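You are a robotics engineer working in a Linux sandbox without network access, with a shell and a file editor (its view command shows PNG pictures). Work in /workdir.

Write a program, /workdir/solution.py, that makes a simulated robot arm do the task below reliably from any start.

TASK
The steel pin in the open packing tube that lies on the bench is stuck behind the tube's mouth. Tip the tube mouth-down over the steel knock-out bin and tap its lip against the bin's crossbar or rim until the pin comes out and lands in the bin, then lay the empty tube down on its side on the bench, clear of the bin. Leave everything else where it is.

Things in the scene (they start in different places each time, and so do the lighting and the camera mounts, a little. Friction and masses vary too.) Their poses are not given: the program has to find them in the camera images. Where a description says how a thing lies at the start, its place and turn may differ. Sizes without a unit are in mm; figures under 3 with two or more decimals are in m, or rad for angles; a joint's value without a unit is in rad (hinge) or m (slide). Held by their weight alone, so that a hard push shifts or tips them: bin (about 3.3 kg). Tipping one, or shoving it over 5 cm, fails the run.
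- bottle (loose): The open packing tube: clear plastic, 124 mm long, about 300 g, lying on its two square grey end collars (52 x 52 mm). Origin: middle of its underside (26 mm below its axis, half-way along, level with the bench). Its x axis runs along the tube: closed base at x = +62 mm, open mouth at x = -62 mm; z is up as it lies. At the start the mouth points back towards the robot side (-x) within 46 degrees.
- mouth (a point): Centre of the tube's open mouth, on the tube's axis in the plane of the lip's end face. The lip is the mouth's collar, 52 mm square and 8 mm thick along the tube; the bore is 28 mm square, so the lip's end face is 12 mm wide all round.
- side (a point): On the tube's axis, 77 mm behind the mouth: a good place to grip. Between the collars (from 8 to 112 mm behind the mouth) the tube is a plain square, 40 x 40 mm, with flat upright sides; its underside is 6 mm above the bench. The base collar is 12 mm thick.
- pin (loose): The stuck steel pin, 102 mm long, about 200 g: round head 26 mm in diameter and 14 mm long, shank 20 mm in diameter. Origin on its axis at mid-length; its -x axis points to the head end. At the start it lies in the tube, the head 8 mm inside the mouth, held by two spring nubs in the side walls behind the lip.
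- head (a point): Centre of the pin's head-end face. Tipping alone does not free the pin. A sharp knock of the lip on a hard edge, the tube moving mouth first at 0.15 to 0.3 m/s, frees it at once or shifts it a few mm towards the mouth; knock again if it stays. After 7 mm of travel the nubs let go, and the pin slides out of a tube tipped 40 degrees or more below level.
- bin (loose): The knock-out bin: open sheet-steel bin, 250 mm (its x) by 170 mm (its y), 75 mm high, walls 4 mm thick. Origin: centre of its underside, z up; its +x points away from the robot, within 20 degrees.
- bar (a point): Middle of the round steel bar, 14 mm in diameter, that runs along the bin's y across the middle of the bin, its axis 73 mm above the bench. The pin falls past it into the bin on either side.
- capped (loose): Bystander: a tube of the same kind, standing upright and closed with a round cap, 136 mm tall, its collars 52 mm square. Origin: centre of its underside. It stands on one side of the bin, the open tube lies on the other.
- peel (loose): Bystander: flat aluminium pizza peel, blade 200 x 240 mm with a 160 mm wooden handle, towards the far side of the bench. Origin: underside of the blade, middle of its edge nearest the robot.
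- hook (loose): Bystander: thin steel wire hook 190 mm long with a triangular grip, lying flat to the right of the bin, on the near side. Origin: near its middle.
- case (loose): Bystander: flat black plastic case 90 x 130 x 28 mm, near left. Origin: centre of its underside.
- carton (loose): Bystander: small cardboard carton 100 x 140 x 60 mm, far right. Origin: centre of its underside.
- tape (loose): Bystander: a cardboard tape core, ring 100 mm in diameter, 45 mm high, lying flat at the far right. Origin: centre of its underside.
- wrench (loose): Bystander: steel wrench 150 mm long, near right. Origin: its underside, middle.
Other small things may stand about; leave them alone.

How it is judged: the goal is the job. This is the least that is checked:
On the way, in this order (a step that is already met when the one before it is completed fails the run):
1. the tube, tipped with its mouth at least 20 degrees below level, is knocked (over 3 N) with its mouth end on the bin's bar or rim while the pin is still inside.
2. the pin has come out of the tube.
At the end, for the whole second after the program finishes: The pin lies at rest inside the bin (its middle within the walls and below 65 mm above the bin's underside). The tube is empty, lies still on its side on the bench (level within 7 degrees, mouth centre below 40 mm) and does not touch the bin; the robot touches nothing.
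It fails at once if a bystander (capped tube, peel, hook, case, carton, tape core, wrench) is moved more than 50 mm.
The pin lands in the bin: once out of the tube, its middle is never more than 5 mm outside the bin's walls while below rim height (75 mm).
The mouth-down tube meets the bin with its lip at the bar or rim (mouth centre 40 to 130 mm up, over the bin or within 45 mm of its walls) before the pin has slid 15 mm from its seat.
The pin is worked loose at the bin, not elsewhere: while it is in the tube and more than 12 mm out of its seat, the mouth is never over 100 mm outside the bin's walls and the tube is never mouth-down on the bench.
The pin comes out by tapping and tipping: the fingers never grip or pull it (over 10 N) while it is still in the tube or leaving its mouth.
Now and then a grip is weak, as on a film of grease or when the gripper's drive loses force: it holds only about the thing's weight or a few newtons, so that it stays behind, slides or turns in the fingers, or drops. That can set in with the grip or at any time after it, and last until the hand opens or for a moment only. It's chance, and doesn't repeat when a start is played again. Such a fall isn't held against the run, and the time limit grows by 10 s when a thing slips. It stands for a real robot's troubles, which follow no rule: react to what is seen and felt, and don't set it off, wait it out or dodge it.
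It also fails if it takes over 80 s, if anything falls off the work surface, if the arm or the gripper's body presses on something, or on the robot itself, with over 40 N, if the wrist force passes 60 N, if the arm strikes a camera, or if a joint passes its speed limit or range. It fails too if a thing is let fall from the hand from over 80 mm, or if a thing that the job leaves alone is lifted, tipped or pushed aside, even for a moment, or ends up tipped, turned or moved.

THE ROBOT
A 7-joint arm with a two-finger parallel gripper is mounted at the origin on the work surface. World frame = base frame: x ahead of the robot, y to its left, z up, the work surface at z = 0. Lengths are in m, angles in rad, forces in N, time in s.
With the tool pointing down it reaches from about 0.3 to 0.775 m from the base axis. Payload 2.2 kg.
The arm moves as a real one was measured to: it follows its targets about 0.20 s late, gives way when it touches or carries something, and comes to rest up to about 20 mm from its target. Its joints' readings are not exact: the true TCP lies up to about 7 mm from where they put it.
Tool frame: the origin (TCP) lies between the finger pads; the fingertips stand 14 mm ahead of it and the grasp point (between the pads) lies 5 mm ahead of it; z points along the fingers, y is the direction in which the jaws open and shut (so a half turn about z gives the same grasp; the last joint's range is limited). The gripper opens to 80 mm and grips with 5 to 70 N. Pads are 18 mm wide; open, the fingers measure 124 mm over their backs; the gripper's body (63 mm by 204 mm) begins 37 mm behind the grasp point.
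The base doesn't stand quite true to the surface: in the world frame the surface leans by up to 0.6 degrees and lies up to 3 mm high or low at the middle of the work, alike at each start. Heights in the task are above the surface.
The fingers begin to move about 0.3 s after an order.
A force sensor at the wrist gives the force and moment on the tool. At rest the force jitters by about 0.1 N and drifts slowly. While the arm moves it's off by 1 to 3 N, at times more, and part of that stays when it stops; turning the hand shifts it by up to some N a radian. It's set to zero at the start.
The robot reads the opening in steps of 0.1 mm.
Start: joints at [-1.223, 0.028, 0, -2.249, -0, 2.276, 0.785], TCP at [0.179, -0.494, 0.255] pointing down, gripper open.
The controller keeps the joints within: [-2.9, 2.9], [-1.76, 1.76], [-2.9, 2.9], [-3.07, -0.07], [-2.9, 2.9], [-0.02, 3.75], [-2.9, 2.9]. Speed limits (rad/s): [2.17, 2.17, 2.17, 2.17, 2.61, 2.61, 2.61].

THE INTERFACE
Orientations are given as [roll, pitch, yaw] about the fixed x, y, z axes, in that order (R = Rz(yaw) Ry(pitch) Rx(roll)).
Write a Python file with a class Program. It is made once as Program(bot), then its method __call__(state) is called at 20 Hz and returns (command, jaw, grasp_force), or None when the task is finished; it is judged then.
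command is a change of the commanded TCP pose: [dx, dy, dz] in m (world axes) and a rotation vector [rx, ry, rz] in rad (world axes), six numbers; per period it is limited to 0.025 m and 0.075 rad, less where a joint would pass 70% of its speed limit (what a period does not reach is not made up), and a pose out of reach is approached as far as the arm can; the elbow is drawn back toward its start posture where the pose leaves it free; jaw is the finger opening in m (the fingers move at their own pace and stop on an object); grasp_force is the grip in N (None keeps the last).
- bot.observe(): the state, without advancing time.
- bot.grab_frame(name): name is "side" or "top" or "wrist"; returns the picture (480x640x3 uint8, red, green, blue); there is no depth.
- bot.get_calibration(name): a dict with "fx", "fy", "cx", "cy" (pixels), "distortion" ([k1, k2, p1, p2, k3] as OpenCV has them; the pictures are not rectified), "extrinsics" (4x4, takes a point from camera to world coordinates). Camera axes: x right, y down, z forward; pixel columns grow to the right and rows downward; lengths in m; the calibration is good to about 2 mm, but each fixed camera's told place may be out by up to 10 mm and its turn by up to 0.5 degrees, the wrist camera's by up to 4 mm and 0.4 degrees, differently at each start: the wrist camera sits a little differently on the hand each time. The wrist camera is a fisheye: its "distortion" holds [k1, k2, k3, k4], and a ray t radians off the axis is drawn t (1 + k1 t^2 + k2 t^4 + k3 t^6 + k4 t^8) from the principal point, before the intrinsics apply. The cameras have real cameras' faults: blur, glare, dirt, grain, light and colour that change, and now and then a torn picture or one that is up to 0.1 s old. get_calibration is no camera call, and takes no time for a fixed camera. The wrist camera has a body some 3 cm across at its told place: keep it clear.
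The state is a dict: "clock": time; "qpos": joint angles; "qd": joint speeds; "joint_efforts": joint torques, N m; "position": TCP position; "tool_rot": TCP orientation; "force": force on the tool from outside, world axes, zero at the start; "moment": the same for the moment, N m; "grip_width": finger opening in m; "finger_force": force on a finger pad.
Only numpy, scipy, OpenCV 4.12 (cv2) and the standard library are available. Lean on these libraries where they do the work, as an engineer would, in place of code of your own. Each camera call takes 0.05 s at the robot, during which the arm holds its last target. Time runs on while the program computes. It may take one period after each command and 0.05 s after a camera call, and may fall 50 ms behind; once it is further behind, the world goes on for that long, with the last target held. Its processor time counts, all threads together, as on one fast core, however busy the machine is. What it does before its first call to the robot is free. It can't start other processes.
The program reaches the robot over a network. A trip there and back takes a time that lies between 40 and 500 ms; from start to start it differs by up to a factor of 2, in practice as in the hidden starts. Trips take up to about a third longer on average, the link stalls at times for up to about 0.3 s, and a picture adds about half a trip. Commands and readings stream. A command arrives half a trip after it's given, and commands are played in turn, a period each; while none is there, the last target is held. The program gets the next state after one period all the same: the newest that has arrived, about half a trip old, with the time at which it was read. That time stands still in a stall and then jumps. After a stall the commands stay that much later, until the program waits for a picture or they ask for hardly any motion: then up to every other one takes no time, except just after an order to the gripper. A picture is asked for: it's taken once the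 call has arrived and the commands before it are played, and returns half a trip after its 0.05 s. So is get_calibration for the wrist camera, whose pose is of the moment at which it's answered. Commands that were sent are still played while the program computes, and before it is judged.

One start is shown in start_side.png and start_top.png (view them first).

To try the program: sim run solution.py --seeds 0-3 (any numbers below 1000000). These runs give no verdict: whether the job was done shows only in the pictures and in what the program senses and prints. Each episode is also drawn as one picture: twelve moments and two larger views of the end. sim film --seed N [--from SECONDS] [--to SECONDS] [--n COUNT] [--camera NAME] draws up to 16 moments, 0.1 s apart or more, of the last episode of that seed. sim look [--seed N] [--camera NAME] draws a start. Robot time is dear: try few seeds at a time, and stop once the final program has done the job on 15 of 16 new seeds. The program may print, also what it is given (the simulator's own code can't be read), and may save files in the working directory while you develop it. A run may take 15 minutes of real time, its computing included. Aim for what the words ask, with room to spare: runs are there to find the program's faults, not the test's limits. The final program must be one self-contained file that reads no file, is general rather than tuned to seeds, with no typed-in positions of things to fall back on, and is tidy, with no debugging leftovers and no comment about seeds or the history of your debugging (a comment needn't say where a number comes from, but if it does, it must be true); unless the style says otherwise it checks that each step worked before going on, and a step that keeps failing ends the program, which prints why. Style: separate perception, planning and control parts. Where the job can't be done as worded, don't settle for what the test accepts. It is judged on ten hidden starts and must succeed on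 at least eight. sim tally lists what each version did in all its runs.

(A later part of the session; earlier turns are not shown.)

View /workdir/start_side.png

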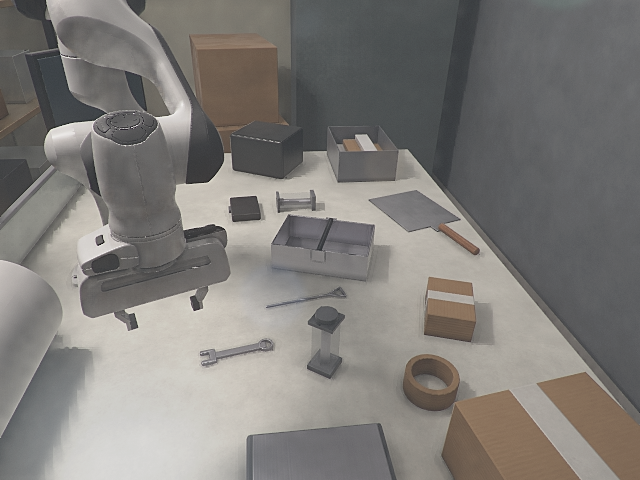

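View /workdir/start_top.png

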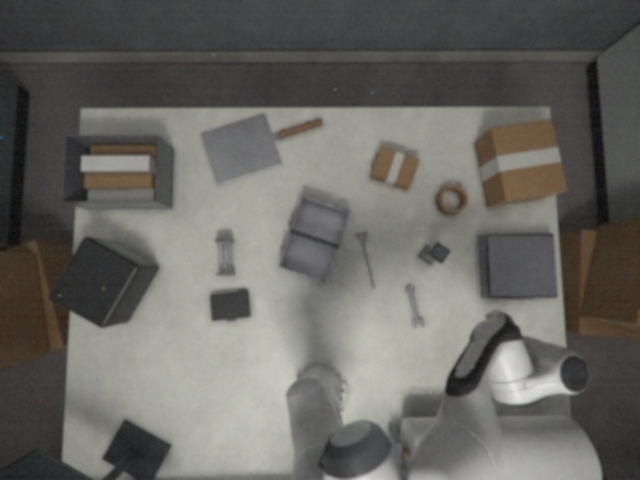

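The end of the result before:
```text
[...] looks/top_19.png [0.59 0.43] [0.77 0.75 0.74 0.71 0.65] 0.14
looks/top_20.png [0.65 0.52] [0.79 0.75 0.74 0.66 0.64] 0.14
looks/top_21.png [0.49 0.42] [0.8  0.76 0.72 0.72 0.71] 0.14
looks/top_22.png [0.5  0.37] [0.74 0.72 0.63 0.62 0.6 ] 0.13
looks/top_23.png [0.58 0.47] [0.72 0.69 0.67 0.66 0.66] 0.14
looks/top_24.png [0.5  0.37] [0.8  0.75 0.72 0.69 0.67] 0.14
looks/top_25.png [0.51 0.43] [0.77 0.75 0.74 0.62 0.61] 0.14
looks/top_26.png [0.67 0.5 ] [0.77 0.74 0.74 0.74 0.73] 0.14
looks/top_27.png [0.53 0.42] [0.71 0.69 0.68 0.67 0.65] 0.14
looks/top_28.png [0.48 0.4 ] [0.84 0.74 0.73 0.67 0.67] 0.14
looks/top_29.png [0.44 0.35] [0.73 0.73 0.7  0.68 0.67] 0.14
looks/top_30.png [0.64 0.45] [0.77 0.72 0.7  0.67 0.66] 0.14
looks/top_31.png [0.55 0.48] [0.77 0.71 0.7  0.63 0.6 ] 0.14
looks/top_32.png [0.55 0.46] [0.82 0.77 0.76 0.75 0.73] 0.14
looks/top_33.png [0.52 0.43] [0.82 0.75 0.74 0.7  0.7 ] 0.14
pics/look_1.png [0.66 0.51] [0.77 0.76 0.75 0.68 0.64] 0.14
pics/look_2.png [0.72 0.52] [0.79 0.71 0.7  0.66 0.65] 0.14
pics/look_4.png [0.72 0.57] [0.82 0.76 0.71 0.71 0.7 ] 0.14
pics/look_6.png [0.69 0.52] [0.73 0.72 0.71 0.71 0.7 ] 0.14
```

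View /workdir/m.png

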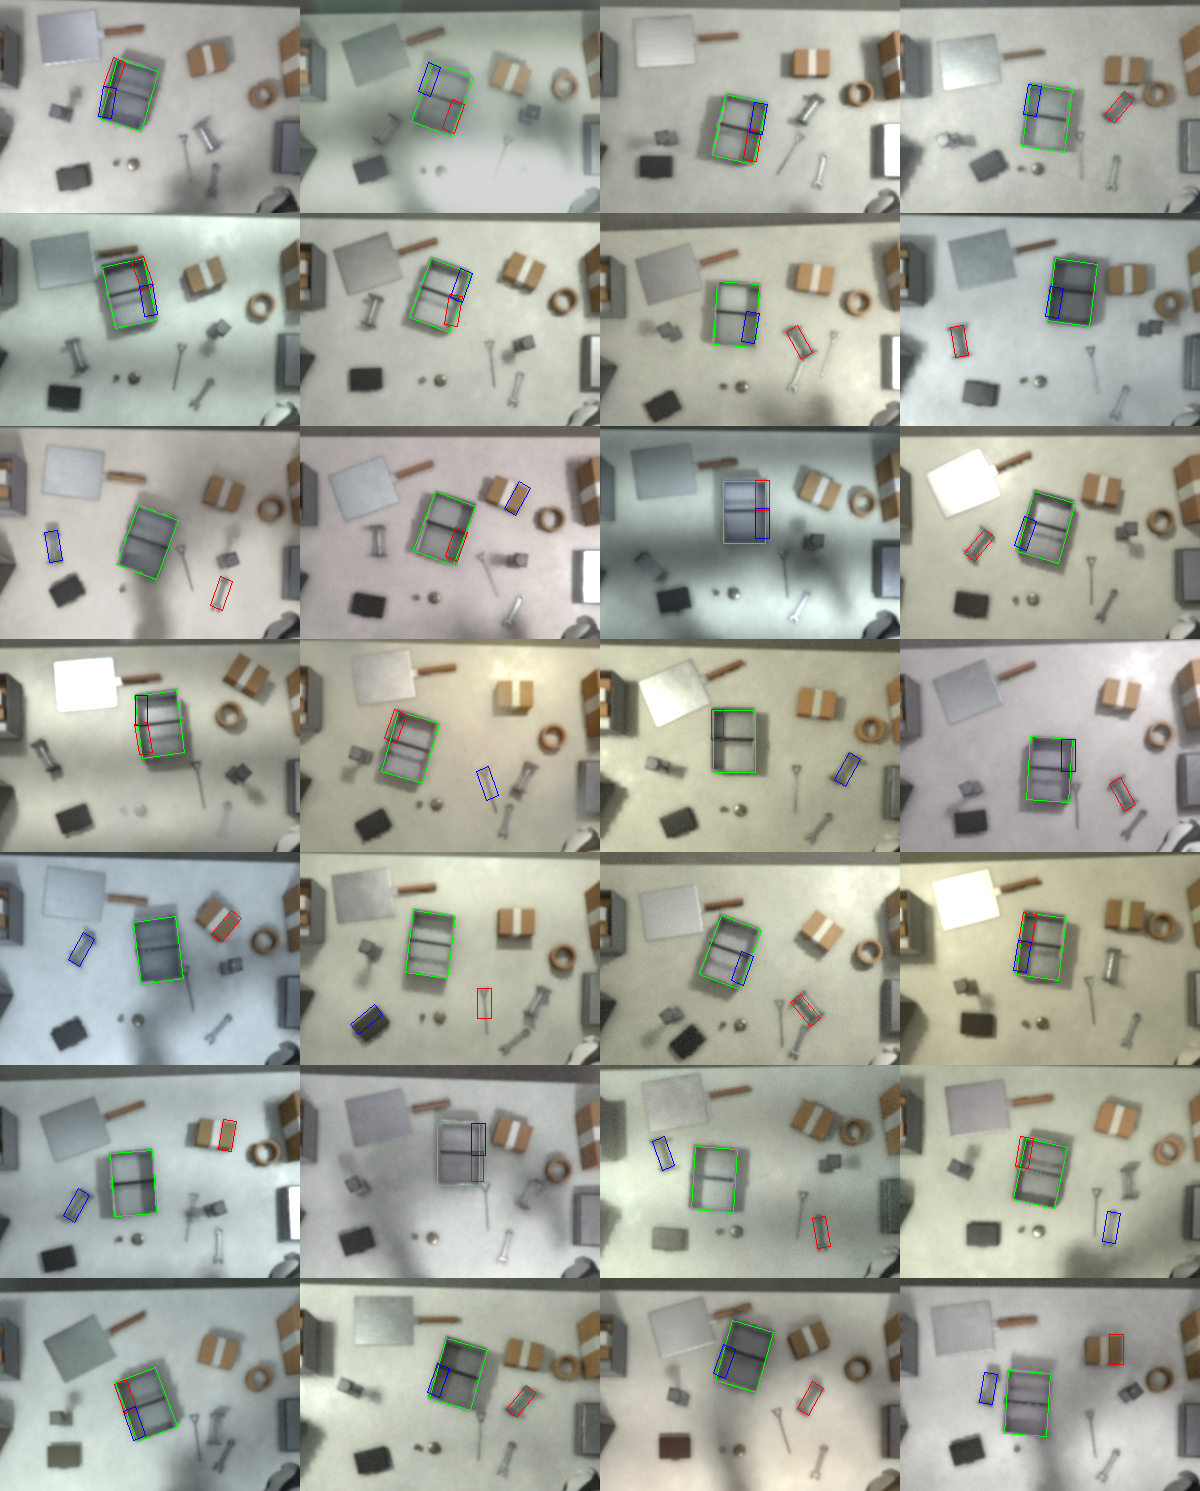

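```bash
cd /workdir; (sed '/^if __name__/,$d' det0.py; cat <<'E'
import pickle
from scipy.spatial.transform import Rotation as Rot
def tool(yaw,th=0): return Rot.from_euler('z',yaw)*Rot.from_euler('y',-th)*Rot.from_euler('x',np.pi)
class Program:
    def __init__(s,bot):
        s.bot=bot;s.g=s.run();s.log=[];s.pics=[]
    def __call__(s,st):
        s.st=st
        c=next(s.g,None)
        if c is None:
            pickle.dump((s.log,s.pics),open(f'/workdir/data/p1_{s.tag}.pkl','wb'));return None
        s.p=s.p+c[:3];s.R=Rot.from_rotvec(c[3:])*s.R
        s.log.append((st,s.p,s.R.as_rotvec()))
        return c,.08,20
    def move(s,p,R,v=.3,w=.9):
        d=np.array(p)-s.p;r=(R*s.R.inv()).as_rotvec()
        n=int(max(np.linalg.norm(d)/v,np.linalg.norm(r)/w,.3)*1.5*20)
        u=np.linspace(0,1,n+1)
        for k in np.diff(3*u*u-2*u**3): yield np.r_[d*k,r*k]
    def wait(s,n):
        for _ in range(n): yield np.zeros(6)
    def pic(s,n):
        im=s.bot.grab_frame(n);st=s.bot.observe();c=s.bot.get_calibration(n);s.pics.append((n,im,c,st,s.p,s.R));return im,c
    def run(s):
        s.p=s.st['position'].copy();s.R=Rot.from_euler('xyz',s.st['tool_rot'])
        im,c=s.pic('top');s.pic('side');s.pic('wrist')
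        b,t=detect(im,c['extrinsics']);b=b[0];s.tag='%.0f_%.0f'%(b[0]*1000,b[1]*1000);print(s.tag)
        t=[k for k in t if np.hypot(*(k[:2]-b[:2]))>.16][0]
        for p in([.5,-.22,.3],[b[0]-.04,b[1],.3],[.5,.22,.3]):
            yield from s.move(p,tool(0));yield from s.wait(12);s.pic('wrist')
        for z in(.2,.12):
            yield from s.move([t[0],t[1],z],tool(t[2]));yield from s.wait(12);s.pic('wrist')
        yield from s.move([t[0],t[1],.25],tool(t[2]))
        if b[0]>.6:
            yield from s.move([b[0],b[1],.25],tool(1.45))
            yield from s.move([b[0],b[1],.25],tool(1.45,1.2));yield from s.wait(25);s.pic('wrist');s.pic('side')
            for v,n in((.2,6),(.35,3),(.5,2)):
                for _ in range(n): yield np.r_[0,0,-v/20,0,0,0]
                yield from s.wait(25)
                yield from s.move([b[0],b[1],.25],tool(1.45,1.2));yield from s.wait(15)
            for k in range(3):
                yield np.r_[.003,0,0,0,0,0];yield from s.wait(15)
E
) > probe1.py; sim run probe1.py --seeds 16-17; sim run probe1.py --seeds 13; sim run probe1.py --seeds 25; ls data
```

```text
seed 16: ran (17.4 s, 0.17 s of it while the program computed)
  peaks (forces smoothed over 0.04 s; joint_speed as a share of its limit): {'wrist_N': 1.78, 'joint_speed': 0.36}
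  printed:
    598_36
seed 17: ran (34.15 s, 0.17 s of it while the program computed)
  peaks (forces smoothed over 0.04 s; joint_speed as a share of its limit): {'wrist_N': 2.44, 'joint_speed': 0.51}
  printed:
    658_-84
seed 16 drawn, picture: /workdir/pics/film_4_16.png
seed 17 drawn, picture: /workdir/pics/film_4_17.png
2 run
seed 13: ran (17.61 s, 0.17 s of it while the program computed)
  peaks (forces smoothed over 0.04 s; joint_speed as a share of its limit): {'wrist_N': 2.24, 'joint_speed': 0.25}
  printed:
    530_-4
seed 13 drawn, picture: /workdir/pics/film_5_13.png
1 run
seed 25: ran (16.53 s, 0.18 s of it while the program computed)
  peaks (forces smoothed over 0.04 s; joint_speed as a share of its limit): {'wrist_N': 1.88, 'joint_speed': 0.34}
  printed:
    446_-28
seed 25 drawn, picture: /workdir/pics/film_6_25.png
1 run
p1_446_-28.pkl
p1_530_-4.pkl
p1_598_36.pkl
p1_658_-84.pkl
s0_1799213805.681.pkl
s0_1799213806.688.pkl
```

```bash
cd /workdir; cat > v1.py <<'E'
import pickle,glob,cv2,numpy as np
from scipy.spatial.transform import Rotation as Rot
np.set_printoptions(precision=4,suppress=True,linewidth=170)
rows=[]
for f in sorted(glob.glob('data/p1_*')):
    log,pics=pickle.load(open(f,'rb'));r=[]
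    for n,im,c,st,p,R in pics:
        if n!='wrist':continue
        T=np.eye(4);T[:3,:3]=Rot.from_euler('xyz',st['tool_rot']).as_matrix();T[:3,3]=st['position']
        H=np.linalg.inv(T)@c['extrinsics'];print(round(st['clock'],2),H[:3,3],Rot.from_matrix(H[:3,:3]).as_rotvec(),'err',st['position']-p,(Rot.from_matrix(T[:3,:3])*R.inv()).as_rotvec(),st['force'])
        im=im.astype(np.float32); im=np.clip(im*200/np.percentile(im,95),0,255).astype(np.uint8)
        r.append(im[...,::-1])
    rows.append(np.hstack([r[2],r[4],r[5]]))
cv2.imwrite('m.png',np.vstack(rows))
log,pics=pickle.load(open('data/p1_658_-84.pkl','rb'))
for i,(st,p,r) in enumerate(log):
    if st['clock']>22.5 and (i%4==0 or abs(st['qd']).max()>.05): print(i,'%.3f'%st['clock'],p,st['position'],st['force'].round(1),(Rot.from_euler('xyz',st['tool_rot'])*Rot.from_rotvec(r).inv()).as_rotvec().round(3))
print(st['qpos'])
E
python3 v1.py
```

View /workdir/m.png

View /workdir/pics/film_4_17.png

```text
0.82 [ 0.0814 -0.0007 -0.0793] [-0.2942 -0.2955  1.5507] err [-0. -0.  0.] [-0.  0.  0.] [ 0.0198  0.0732 -0.017 ]
4.2 [ 0.0815 -0.001  -0.0793] [-0.2944 -0.2954  1.5502] err [-0.0038  0.0013 -0.0032] [ 0.0025 -0.0143 -0.0161] [-0.34   -0.0775  0.475 ]
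6.35 [ 0.0813 -0.0012 -0.0794] [-0.2924 -0.2968  1.5507] err [ 0.0013 -0.0035 -0.002 ] [0.0026 0.0043 0.0113] [-0.2099  0.2266  0.2859]
8.73 [ 0.0813 -0.001  -0.0793] [-0.2944 -0.2954  1.5502] err [-0.004  -0.0044 -0.0037] [ 0.0121 -0.007   0.0079] [-0.4205  0.2259  0.495 ]
12.63 [ 0.0811 -0.0005 -0.0793] [-0.2943 -0.2955  1.551 ] err [-0.0053  0.0043  0.0005] [ 0.0056  0.0134 -0.0054] [-0.2761  0.0509  0.3036]
14.19 [ 0.0813 -0.0006 -0.0793] [-0.2933 -0.2953  1.5511] err [-0.0034  0.0027 -0.0021] [ 0.0098  0.0148 -0.0065] [-0.3636  0.6301  0.1184]
1.13 [ 0.0814 -0.0007 -0.0793] [-0.2942 -0.2955  1.5508] err [-0.  0. -0.] [ 0. -0. -0.] [0.0495 0.1292 0.0882]
4.67 [ 0.0815 -0.0009 -0.0793] [-0.2943 -0.2954  1.5503] err [-0.0037  0.0014 -0.0032] [ 0.0025 -0.0143 -0.016 ] [ 0.4941 -0.2423 -0.0681]
7.02 [ 0.0814 -0.0009 -0.0793] [-0.2939 -0.2958  1.5504] err [ 0.0019 -0.0041 -0.0031] [-0.0031  0.0101  0.015 ] [ 0.744  -0.4346  0.1774]
9.41 [ 0.0813 -0.0011 -0.0793] [-0.2943 -0.2953  1.55  ] err [-0.0047 -0.0048 -0.0032] [ 0.0105 -0.0044  0.0067] [ 0.4434 -0.155  -0.3683]
13.36 [ 0.0815 -0.0004 -0.0793] [-0.2937 -0.2963  1.551 ] err [-0.0044  0.0009 -0.0023] [-0.0157 -0.004  -0.0033] [ 0.3755 -0.2478  0.315 ]
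15.2 [ 0.0814 -0.0006 -0.0792] [-0.2939 -0.2963  1.5509] err [-0.004   0.0009 -0.0048] [-0.0022  0.0145 -0.0025] [ 0.1629  0.2674 -0.2099]
1.13 [ 0.0814 -0.0007 -0.0793] [-0.2942 -0.2955  1.5507] err [-0. -0.  0.] [-0.0001 -0.     -0.    ] [0.0052 0.0252 0.054 ]
4.72 [ 0.0815 -0.0009 -0.0793] [-0.2944 -0.2955  1.5503] err [-0.0037  0.0014 -0.0032] [ 0.0025 -0.0144 -0.016 ] [ 0.2277 -0.0329  0.1087]
7.37 [ 0.0814 -0.0009 -0.0793] [-0.2944 -0.2953  1.5504] err [-0.0048 -0.0024 -0.0033] [ 0.0097 -0.0116  0.0073] [ 0.6016 -0.0094 -0.2146]
9.62 [ 0.0813 -0.001  -0.0793] [-0.2944 -0.2953  1.5503] err [ 0.0038 -0.0015 -0.0053] [ 0.0076 -0.      0.008 ] [0.1611 0.4291 0.0136]
13.17 [ 0.0813 -0.0006 -0.0793] [-0.294  -0.2955  1.5509] err [-0.0072  0.0015 -0.0003] [-0.0004  0.0146 -0.0067] [0.5125 0.4879 0.0832]
14.92 [ 0.0814 -0.0007 -0.0793] [-0.2937 -0.2955  1.5508] err [-0.0046  0.0003 -0.0034] [ 0.0005  0.0168 -0.0062] [0.278  0.5043 0.3543]
1.29 [ 0.0814 -0.0007 -0.0793] [-0.2942 -0.2955  1.5508] err [ 0.  0. -0.] [0.0001 0.     0.0001] [ 0.0518 -0.0153 -0.0364]
4.97 [ 0.0814 -0.0008 -0.0793] [-0.2943 -0.2955  1.5505] err [-0.0037  0.0014 -0.0032] [ 0.0025 -0.0142 -0.0159] [-0.3615 -0.1681  0.0435]
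7.38 [ 0.0815 -0.001  -0.0792] [-0.2948 -0.2951  1.5504] err [-0.0045 -0.0017 -0.0036] [ 0.0051 -0.0117  0.0067] [-0.0765 -0.0459  0.1545]
10.34 [ 0.0814 -0.0008 -0.0793] [-0.2943 -0.2953  1.5506] err [ 0.0027 -0.0045 -0.0042] [-0.0193  0.0133  0.0152] [-0.3596  0.0925  0.5384]
12.57 [ 0.0814 -0.0008 -0.0793] [-0.2945 -0.2947  1.5506] err [-0.0049 -0.0079 -0.002 ] [-0.0069  0.0093  0.0021] [-0.4191 -0.0179  0.3181]
14.4 [ 0.0814 -0.0006 -0.0792] [-0.2946 -0.2949  1.5508] err [-0.0034 -0.0066 -0.0046] [-0.0065  0.0137  0.008 ] [-0.2648  0.0355  0.349 ]
21.51 [ 0.0814 -0.0007 -0.0794] [-0.2937 -0.2951  1.5506] err [-0.0044  0.     -0.0017] [-0.0026  0.0075 -0.0027] [ 0.4626 -0.2713 -0.2654]
312 22.675 [ 0.658 -0.084  0.19 ] [ 0.6531 -0.0841  0.2465] [0.1 0.  0.4] [-0.003  0.009 -0.001]
313 22.742 [ 0.658 -0.084  0.19 ] [ 0.6529 -0.0843  0.2427] [-0.   0.1  1. ] [-0.005  0.013 -0.001]
314 22.775 [ 0.658 -0.084  0.19 ] [ 0.6528 -0.0846  0.2396] [-0.3  0.2  1.6] [-0.006  0.015 -0.002]
315 22.817 [ 0.658 -0.084  0.19 ] [ 0.6527 -0.085   0.2345] [0.5 0.5 1.1] [-0.007  0.016 -0.002]
316 22.875 [ 0.658 -0.084  0.19 ] [ 0.6524 -0.0856  0.2254] [-1.6 -0.3  0.5] [-0.009  0.017 -0.003]
317 22.908 [ 0.658 -0.084  0.19 ] [ 0.6521 -0.0858  0.2192] [-1.2 -0.   0.5] [-0.009  0.018 -0.003]
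318 22.958 [ 0.658 -0.084  0.19 ] [ 0.6516 -0.0859  0.2095] [-0.5 -0.4 -0.6] [-0.008  0.02  -0.004]
319 23.042 [ 0.658 -0.084  0.19 ] [ 0.6504 -0.0853  0.1952] [-0.4  0.4 -1.1] [-0.001  0.023 -0.004]
320 23.092 [ 0.658 -0.084  0.19 ] [ 0.6501 -0.0846  0.1892] [-1.1  0.6 -1.9] [ 0.003  0.024 -0.004]
321 23.100 [ 0.658 -0.084  0.19 ] [ 0.65   -0.0845  0.1884] [-1.1  0.8 -2.3] [ 0.003  0.024 -0.003]
322 23.183 [ 0.658 -0.084  0.19 ] [ 0.6504 -0.0836  0.184 ] [ 0.1 -0.1 -0.7] [ 0.007  0.025 -0.003]
324 23.292 [ 0.658 -0.084  0.19 ] [ 0.6516 -0.0831  0.1844] [-0.1  0.1 -0.2] [ 0.007  0.022 -0.001]
325 23.342 [ 0.658 -0.084  0.19 ] [ 0.6523 -0.0831  0.1855] [-0.6  0.2 -0.5] [ 0.006  0.019 -0.   ]
328 23.483 [ 0.658 -0.084  0.19 ] [ 0.6535 -0.0835  0.1878] [ 0.2 -0.1  0.1] [0.003 0.013 0.002]
332 23.683 [ 0.658 -0.084  0.19 ] [ 0.6535 -0.0842  0.1887] [ 0.5 -0.4 -0.2] [0.002 0.01  0.003]
336 23.892 [ 0.658  -0.084   0.2056] [ 0.6536 -0.0846  0.1894] [-0.1 -0.2 -0. ] [-0.     0.007  0.004]
340 24.058 [ 0.658  -0.084   0.2424] [ 0.6537 -0.0846  0.1896] [ 0.  -0.2  0.1] [-0.001  0.005  0.005]
344 24.283 [ 0.658 -0.084  0.25 ] [ 0.6539 -0.0845  0.1902] [ 0.4 -0.7 -0.3] [0.    0.003 0.005]
345 24.317 [ 0.658 -0.084  0.25 ] [ 0.6541 -0.0843  0.191 ] [ 0. -1. -1.] [0.001 0.001 0.005]
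346 24.383 [ 0.658 -0.084  0.25 ] [ 0.6552 -0.084   0.1939] [-0.1 -1.1 -1. ] [ 0.005 -0.002  0.004]
347 24.425 [ 0.658 -0.084  0.25 ] [ 0.6563 -0.084   0.197 ] [-0.3 -0.4 -1.3] [ 0.006 -0.004  0.003]
348 24.492 [ 0.658 -0.084  0.25 ] [ 0.6583 -0.0844  0.2045] [ 0.2 -0.9 -2.1] [ 0.006 -0.007 -0.001]
349 24.517 [ 0.658 -0.084  0.25 ] [ 0.659  -0.0845  0.2081] [ 1.  -1.2 -1.4] [ 0.006 -0.008 -0.002]
350 24.583 [ 0.658 -0.084  0.25 ] [ 0.6604 -0.085   0.2188] [-0.2  0.   1.3] [ 0.005 -0.01  -0.004]
351 24.642 [ 0.658 -0.084  0.25 ] [ 0.6612 -0.0856  0.2284] [-0.7  0.   1.1] [ 0.001 -0.012 -0.004]
352 24.683 [ 0.658 -0.084  0.25 ] [ 0.6615 -0.086   0.2343] [ 0.9 -0.9  1. ] [-0.002 -0.013 -0.005]
353 24.733 [ 0.658 -0.084  0.25 ] [ 0.6619 -0.0864  0.24  ] [-0.4  0.5  1.4] [-0.005 -0.014 -0.006]
354 24.758 [ 0.658 -0.084  0.25 ] [ 0.662  -0.0866  0.2421] [0.5 0.1 1.6] [-0.007 -0.015 -0.006]
355 24.825 [ 0.658 -0.084  0.25 ] [ 0.6622 -0.0868  0.2457] [ 0.3 -0.6  1.3] [-0.01  -0.015 -0.007]
356 24.858 [ 0.658 -0.084  0.25 ] [ 0.6623 -0.0867  0.2464] [ 0.3 -0.4  1.1] [-0.011 -0.016 -0.007]
360 25.067 [ 0.658  -0.084   0.1975] [ 0.6618 -0.0864  0.2459] [ 0.2  0.4 -0.1] [-0.01  -0.014 -0.007]
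364 25.292 [ 0.658  -0.084   0.1975] [ 0.6616 -0.0866  0.2457] [0.5 0.1 0.1] [-0.01  -0.013 -0.007]
368 25.467 [ 0.658  -0.084   0.1975] [ 0.6603 -0.0864  0.243 ] [0.5 0.4 2.4] [-0.011 -0.009 -0.004]
369 25.533 [ 0.658  -0.084   0.1975] [ 0.6585 -0.0861  0.2347] [1.  0.8 2.1] [-0.013 -0.    -0.002]
370 25.583 [ 0.658  -0.084   0.1975] [ 0.6573 -0.0859  0.2252] [ 1.  -0.3  1.6] [-0.013  0.005 -0.001]
371 25.642 [ 0.658  -0.084   0.1975] [ 0.6562 -0.0853  0.214 ] [-0.1  0.5  0.6] [-0.007  0.011 -0.001]
372 25.675 [ 0.658  -0.084   0.1975] [ 0.6556 -0.0849  0.2084] [ 0.3  0.8 -0. ] [-0.002  0.013 -0.001]
373 25.742 [ 0.658  -0.084   0.1975] [ 0.6547 -0.084   0.1995] [ 0.4 -0.3 -1.1] [ 0.006  0.017 -0.001]
374 25.792 [ 0.658  -0.084   0.1975] [ 0.6542 -0.0835  0.1952] [-0.4  0.8 -1.7] [ 0.01   0.019 -0.001]
375 25.833 [ 0.658  -0.084   0.1975] [ 0.6539 -0.0832  0.1931] [-0.8  0.  -1.4] [ 0.012  0.02  -0.001]
376 25.892 [ 0.658  -0.084   0.1975] [ 0.6538 -0.0831  0.1921] [-0.3 -0.1 -0.8] [ 0.013  0.021 -0.001]
380 26.075 [ 0.658  -0.084   0.1975] [ 0.6548 -0.084   0.1934] [ 0.2 -0.5  0.1] [ 0.011  0.017 -0.002]
384 26.292 [ 0.658  -0.084   0.1975] [ 0.6551 -0.0844  0.1936] [ 0.2 -0.1  0.2] [ 0.01   0.016 -0.001]
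388 26.492 [ 0.658  -0.084   0.2111] [ 0.6549 -0.0843  0.1935] [-0.   0.1  0.1] [ 0.009  0.016 -0.   ]
392 26.675 [ 0.658  -0.084   0.2434] [ 0.655  -0.0841  0.1937] [ 0.3 -0.1  0.1] [0.008 0.016 0.001]
396 26.875 [ 0.658 -0.084  0.25 ] [ 0.6551 -0.0841  0.1944] [-0.1  0.5  0.1] [0.008 0.014 0.001]
397 26.942 [ 0.658 -0.084  0.25 ] [ 0.6558 -0.084   0.1961] [-0.   0.5 -0.4] [0.009 0.011 0.001]
398 26.975 [ 0.658 -0.084  0.25 ] [ 0.6563 -0.084   0.1977] [ 0.5  0.3 -1. ] [0.01  0.008 0.001]
399 27.033 [ 0.658 -0.084  0.25 ] [ 0.6574 -0.0842  0.2019] [ 0.3  0.  -0.6] [0.009 0.002 0.   ]
400 27.092 [ 0.658 -0.084  0.25 ] [ 0.6588 -0.0846  0.2082] [-0.  -1.1 -1.2] [ 0.007 -0.003 -0.001]
401 27.142 [ 0.658 -0.084  0.25 ] [ 0.6598 -0.085   0.2151] [ 0.9 -1.1 -1. ] [ 0.005 -0.006 -0.002]
402 27.192 [ 0.658 -0.084  0.25 ] [ 0.6605 -0.0854  0.2226] [-0.5 -1.4  0. ] [ 0.002 -0.008 -0.003]
403 27.217 [ 0.658 -0.084  0.25 ] [ 0.6607 -0.0856  0.2263] [-0.4 -0.8  0.5] [ 0.    -0.009 -0.003]
404 27.292 [ 0.658 -0.084  0.25 ] [ 0.6613 -0.0862  0.2361] [-0.2 -0.9  0.5] [-0.006 -0.012 -0.003]
405 27.333 [ 0.658 -0.084  0.25 ] [ 0.6615 -0.0865  0.24  ] [-1.  -0.7  0.4] [-0.009 -0.013 -0.003]
406 27.392 [ 0.658 -0.084  0.25 ] [ 0.6617 -0.0868  0.2437] [-0.2 -0.5  1.2] [-0.013 -0.014 -0.003]
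408 27.492 [ 0.658 -0.084  0.25 ] [ 0.6618 -0.0868  0.2457] [ 0.3 -0.   0.6] [-0.014 -0.014 -0.004]
412 27.692 [ 0.658 -0.084  0.2  ] [ 0.6614 -0.0866  0.2452] [ 0.  -0.   0.1] [-0.014 -0.013 -0.003]
416 27.892 [ 0.658 -0.084  0.2  ] [ 0.6614 -0.0865  0.2452] [ 0.1 -0.   0.3] [-0.014 -0.013 -0.003]
419 28.042 [ 0.658 -0.084  0.2  ] [ 0.6601 -0.0862  0.2416] [ 0.4 -0.1  2.5] [-0.013 -0.007 -0.002]
420 28.075 [ 0.658 -0.084  0.2  ] [ 0.6591 -0.0862  0.237 ] [ 0.3 -0.1  0.8] [-0.014 -0.003 -0.001]
421 28.133 [ 0.658 -0.084  0.2  ] [ 0.6574 -0.0863  0.2264] [-0.5  0.4 -0.6] [-0.012  0.004 -0.001]
422 28.158 [ 0.658 -0.084  0.2  ] [ 0.6567 -0.0862  0.2217] [-0.2  0.6 -0.7] [-0.009  0.007 -0.001]
423 28.208 [ 0.658 -0.084  0.2  ] [ 0.6555 -0.0859  0.213 ] [ 0.2  0.6 -1.7] [-0.002  0.011 -0.001]
424 28.283 [ 0.658 -0.084  0.2  ] [ 0.6544 -0.0853  0.2029] [-0.7  0.4 -1.9] [ 0.008  0.016 -0.002]
425 28.333 [ 0.658 -0.084  0.2  ] [ 0.6538 -0.0848  0.1986] [-0.9  0.3 -1.5] [ 0.012  0.018 -0.002]
426 28.383 [ 0.658 -0.084  0.2  ] [ 0.6535 -0.0845  0.1963] [-1.  -0.2 -1. ] [ 0.015  0.019 -0.001]
428 28.492 [ 0.658 -0.084  0.2  ] [ 0.6536 -0.0845  0.1957] [ 0.2  0.1 -0.1] [ 0.015  0.019 -0.002]
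432 28.658 [ 0.658 -0.084  0.2  ] [ 0.6543 -0.0852  0.1966] [ 0.1  0.3 -0. ] [ 0.015  0.017 -0.002]
436 28.892 [ 0.658 -0.084  0.2  ] [ 0.6545 -0.0853  0.1967] [0.1 0.3 0. ] [ 0.014  0.016 -0.003]
440 29.083 [ 0.658  -0.084   0.2209] [ 0.6545 -0.0853  0.1967] [0.1 0.2 0.1] [ 0.014  0.016 -0.003]
444 29.292 [ 0.658  -0.084   0.2483] [ 0.6545 -0.0853  0.1967] [ 0.3  0.4 -0. ] [ 0.014  0.016 -0.003]
448 29.467 [ 0.658 -0.084  0.25 ] [ 0.6552 -0.0854  0.198 ] [-0.2  0.1 -0.5] [ 0.014  0.014 -0.003]
449 29.542 [ 0.658 -0.084  0.25 ] [ 0.6566 -0.0853  0.2015] [-0.2 -0.2 -0.4] [ 0.011  0.008 -0.002]
450 29.575 [ 0.658 -0.084  0.25 ] [ 0.6573 -0.0853  0.2042] [-0.4 -0.9 -1.2] [ 0.009  0.004 -0.002]
451 29.642 [ 0.658 -0.084  0.25 ] [ 0.659  -0.0852  0.2114] [ 0.8 -1.  -0.8] [ 0.005 -0.003 -0.002]
452 29.692 [ 0.658 -0.084  0.25 ] [ 0.6599 -0.0852  0.2183] [ 0.2 -1.1  0.2] [ 0.002 -0.006 -0.002]
453 29.733 [ 0.658 -0.084  0.25 ] [ 0.6604 -0.0853  0.2243] [-0.2  0.3  0.9] [-0.001 -0.008 -0.001]
454 29.792 [ 0.658 -0.084  0.25 ] [ 0.6609 -0.0855  0.2321] [ 0.4 -0.   0.5] [-0.006 -0.01  -0.001]
455 29.833 [ 0.658 -0.084  0.25 ] [ 0.6611 -0.0858  0.2368] [-1.  -1.   1.2] [-0.01  -0.011 -0.001]
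456 29.892 [ 0.658 -0.084  0.25 ] [ 0.6613 -0.0862  0.2415] [-0.4 -0.7  1.4] [-0.014 -0.012 -0.001]
457 29.933 [ 0.658 -0.084  0.25 ] [ 0.6614 -0.0864  0.2436] [-1.  -0.2  1. ] [-0.016 -0.013 -0.001]
460 30.058 [ 0.658 -0.084  0.25 ] [ 0.6614 -0.0864  0.245 ] [-0.1 -0.1  0. ] [-0.017 -0.013 -0.001]
464 30.258 [ 0.661 -0.084  0.25 ] [ 0.6613 -0.0864  0.2449] [-0.1 -0.1  0.2] [-0.017 -0.013 -0.001]
468 30.492 [ 0.661 -0.084  0.25 ] [ 0.6613 -0.0864  0.2448] [-0.1 -0.1  0.1] [-0.017 -0.013 -0.001]
472 30.683 [ 0.661 -0.084  0.25 ] [ 0.6613 -0.0864  0.2448] [-0.  -0.   0.1] [-0.017 -0.012 -0.001]
476 30.883 [ 0.661 -0.084  0.25 ] [ 0.6613 -0.0864  0.2449] [-0.2 -0.2  0.2] [-0.017 -0.011 -0.002]
480 31.092 [ 0.664 -0.084  0.25 ] [ 0.6613 -0.0864  0.2448] [-0.1 -0.3  0.1] [-0.017 -0.011 -0.002]
484 31.283 [ 0.664 -0.084  0.25 ] [ 0.6613 -0.0864  0.2449] [-0.1 -0.2  0.1] [-0.017 -0.011 -0.002]
488 31.475 [ 0.664 -0.084  0.25 ] [ 0.6613 -0.0864  0.2448] [-0.2 -0.2  0.3] [-0.017 -0.01  -0.002]
492 31.692 [ 0.664 -0.084  0.25 ] [ 0.6613 -0.0864  0.2448] [-0.1 -0.3  0.2] [-0.017 -0.009 -0.002]
496 31.883 [ 0.667 -0.084  0.25 ] [ 0.6613 -0.0864  0.2449] [-0.1 -0.3  0.1] [-0.017 -0.009 -0.002]
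500 32.083 [ 0.667 -0.084  0.25 ] [ 0.6613 -0.0864  0.2448] [-0.1 -0.4  0.2] [-0.017 -0.009 -0.002]
504 32.283 [ 0.667 -0.084  0.25 ] [ 0.6616 -0.0866  0.2452] [ 0.  -0.3  0.3] [-0.017 -0.008 -0.003]
508 32.492 [ 0.667 -0.084  0.25 ] [ 0.6618 -0.087   0.2456] [ 0.1 -0.2  0.3] [-0.017 -0.008 -0.004]
[-0.8079  0.7399  0.5363 -1.5421  0.8089  1.7707 -1.3579]
```

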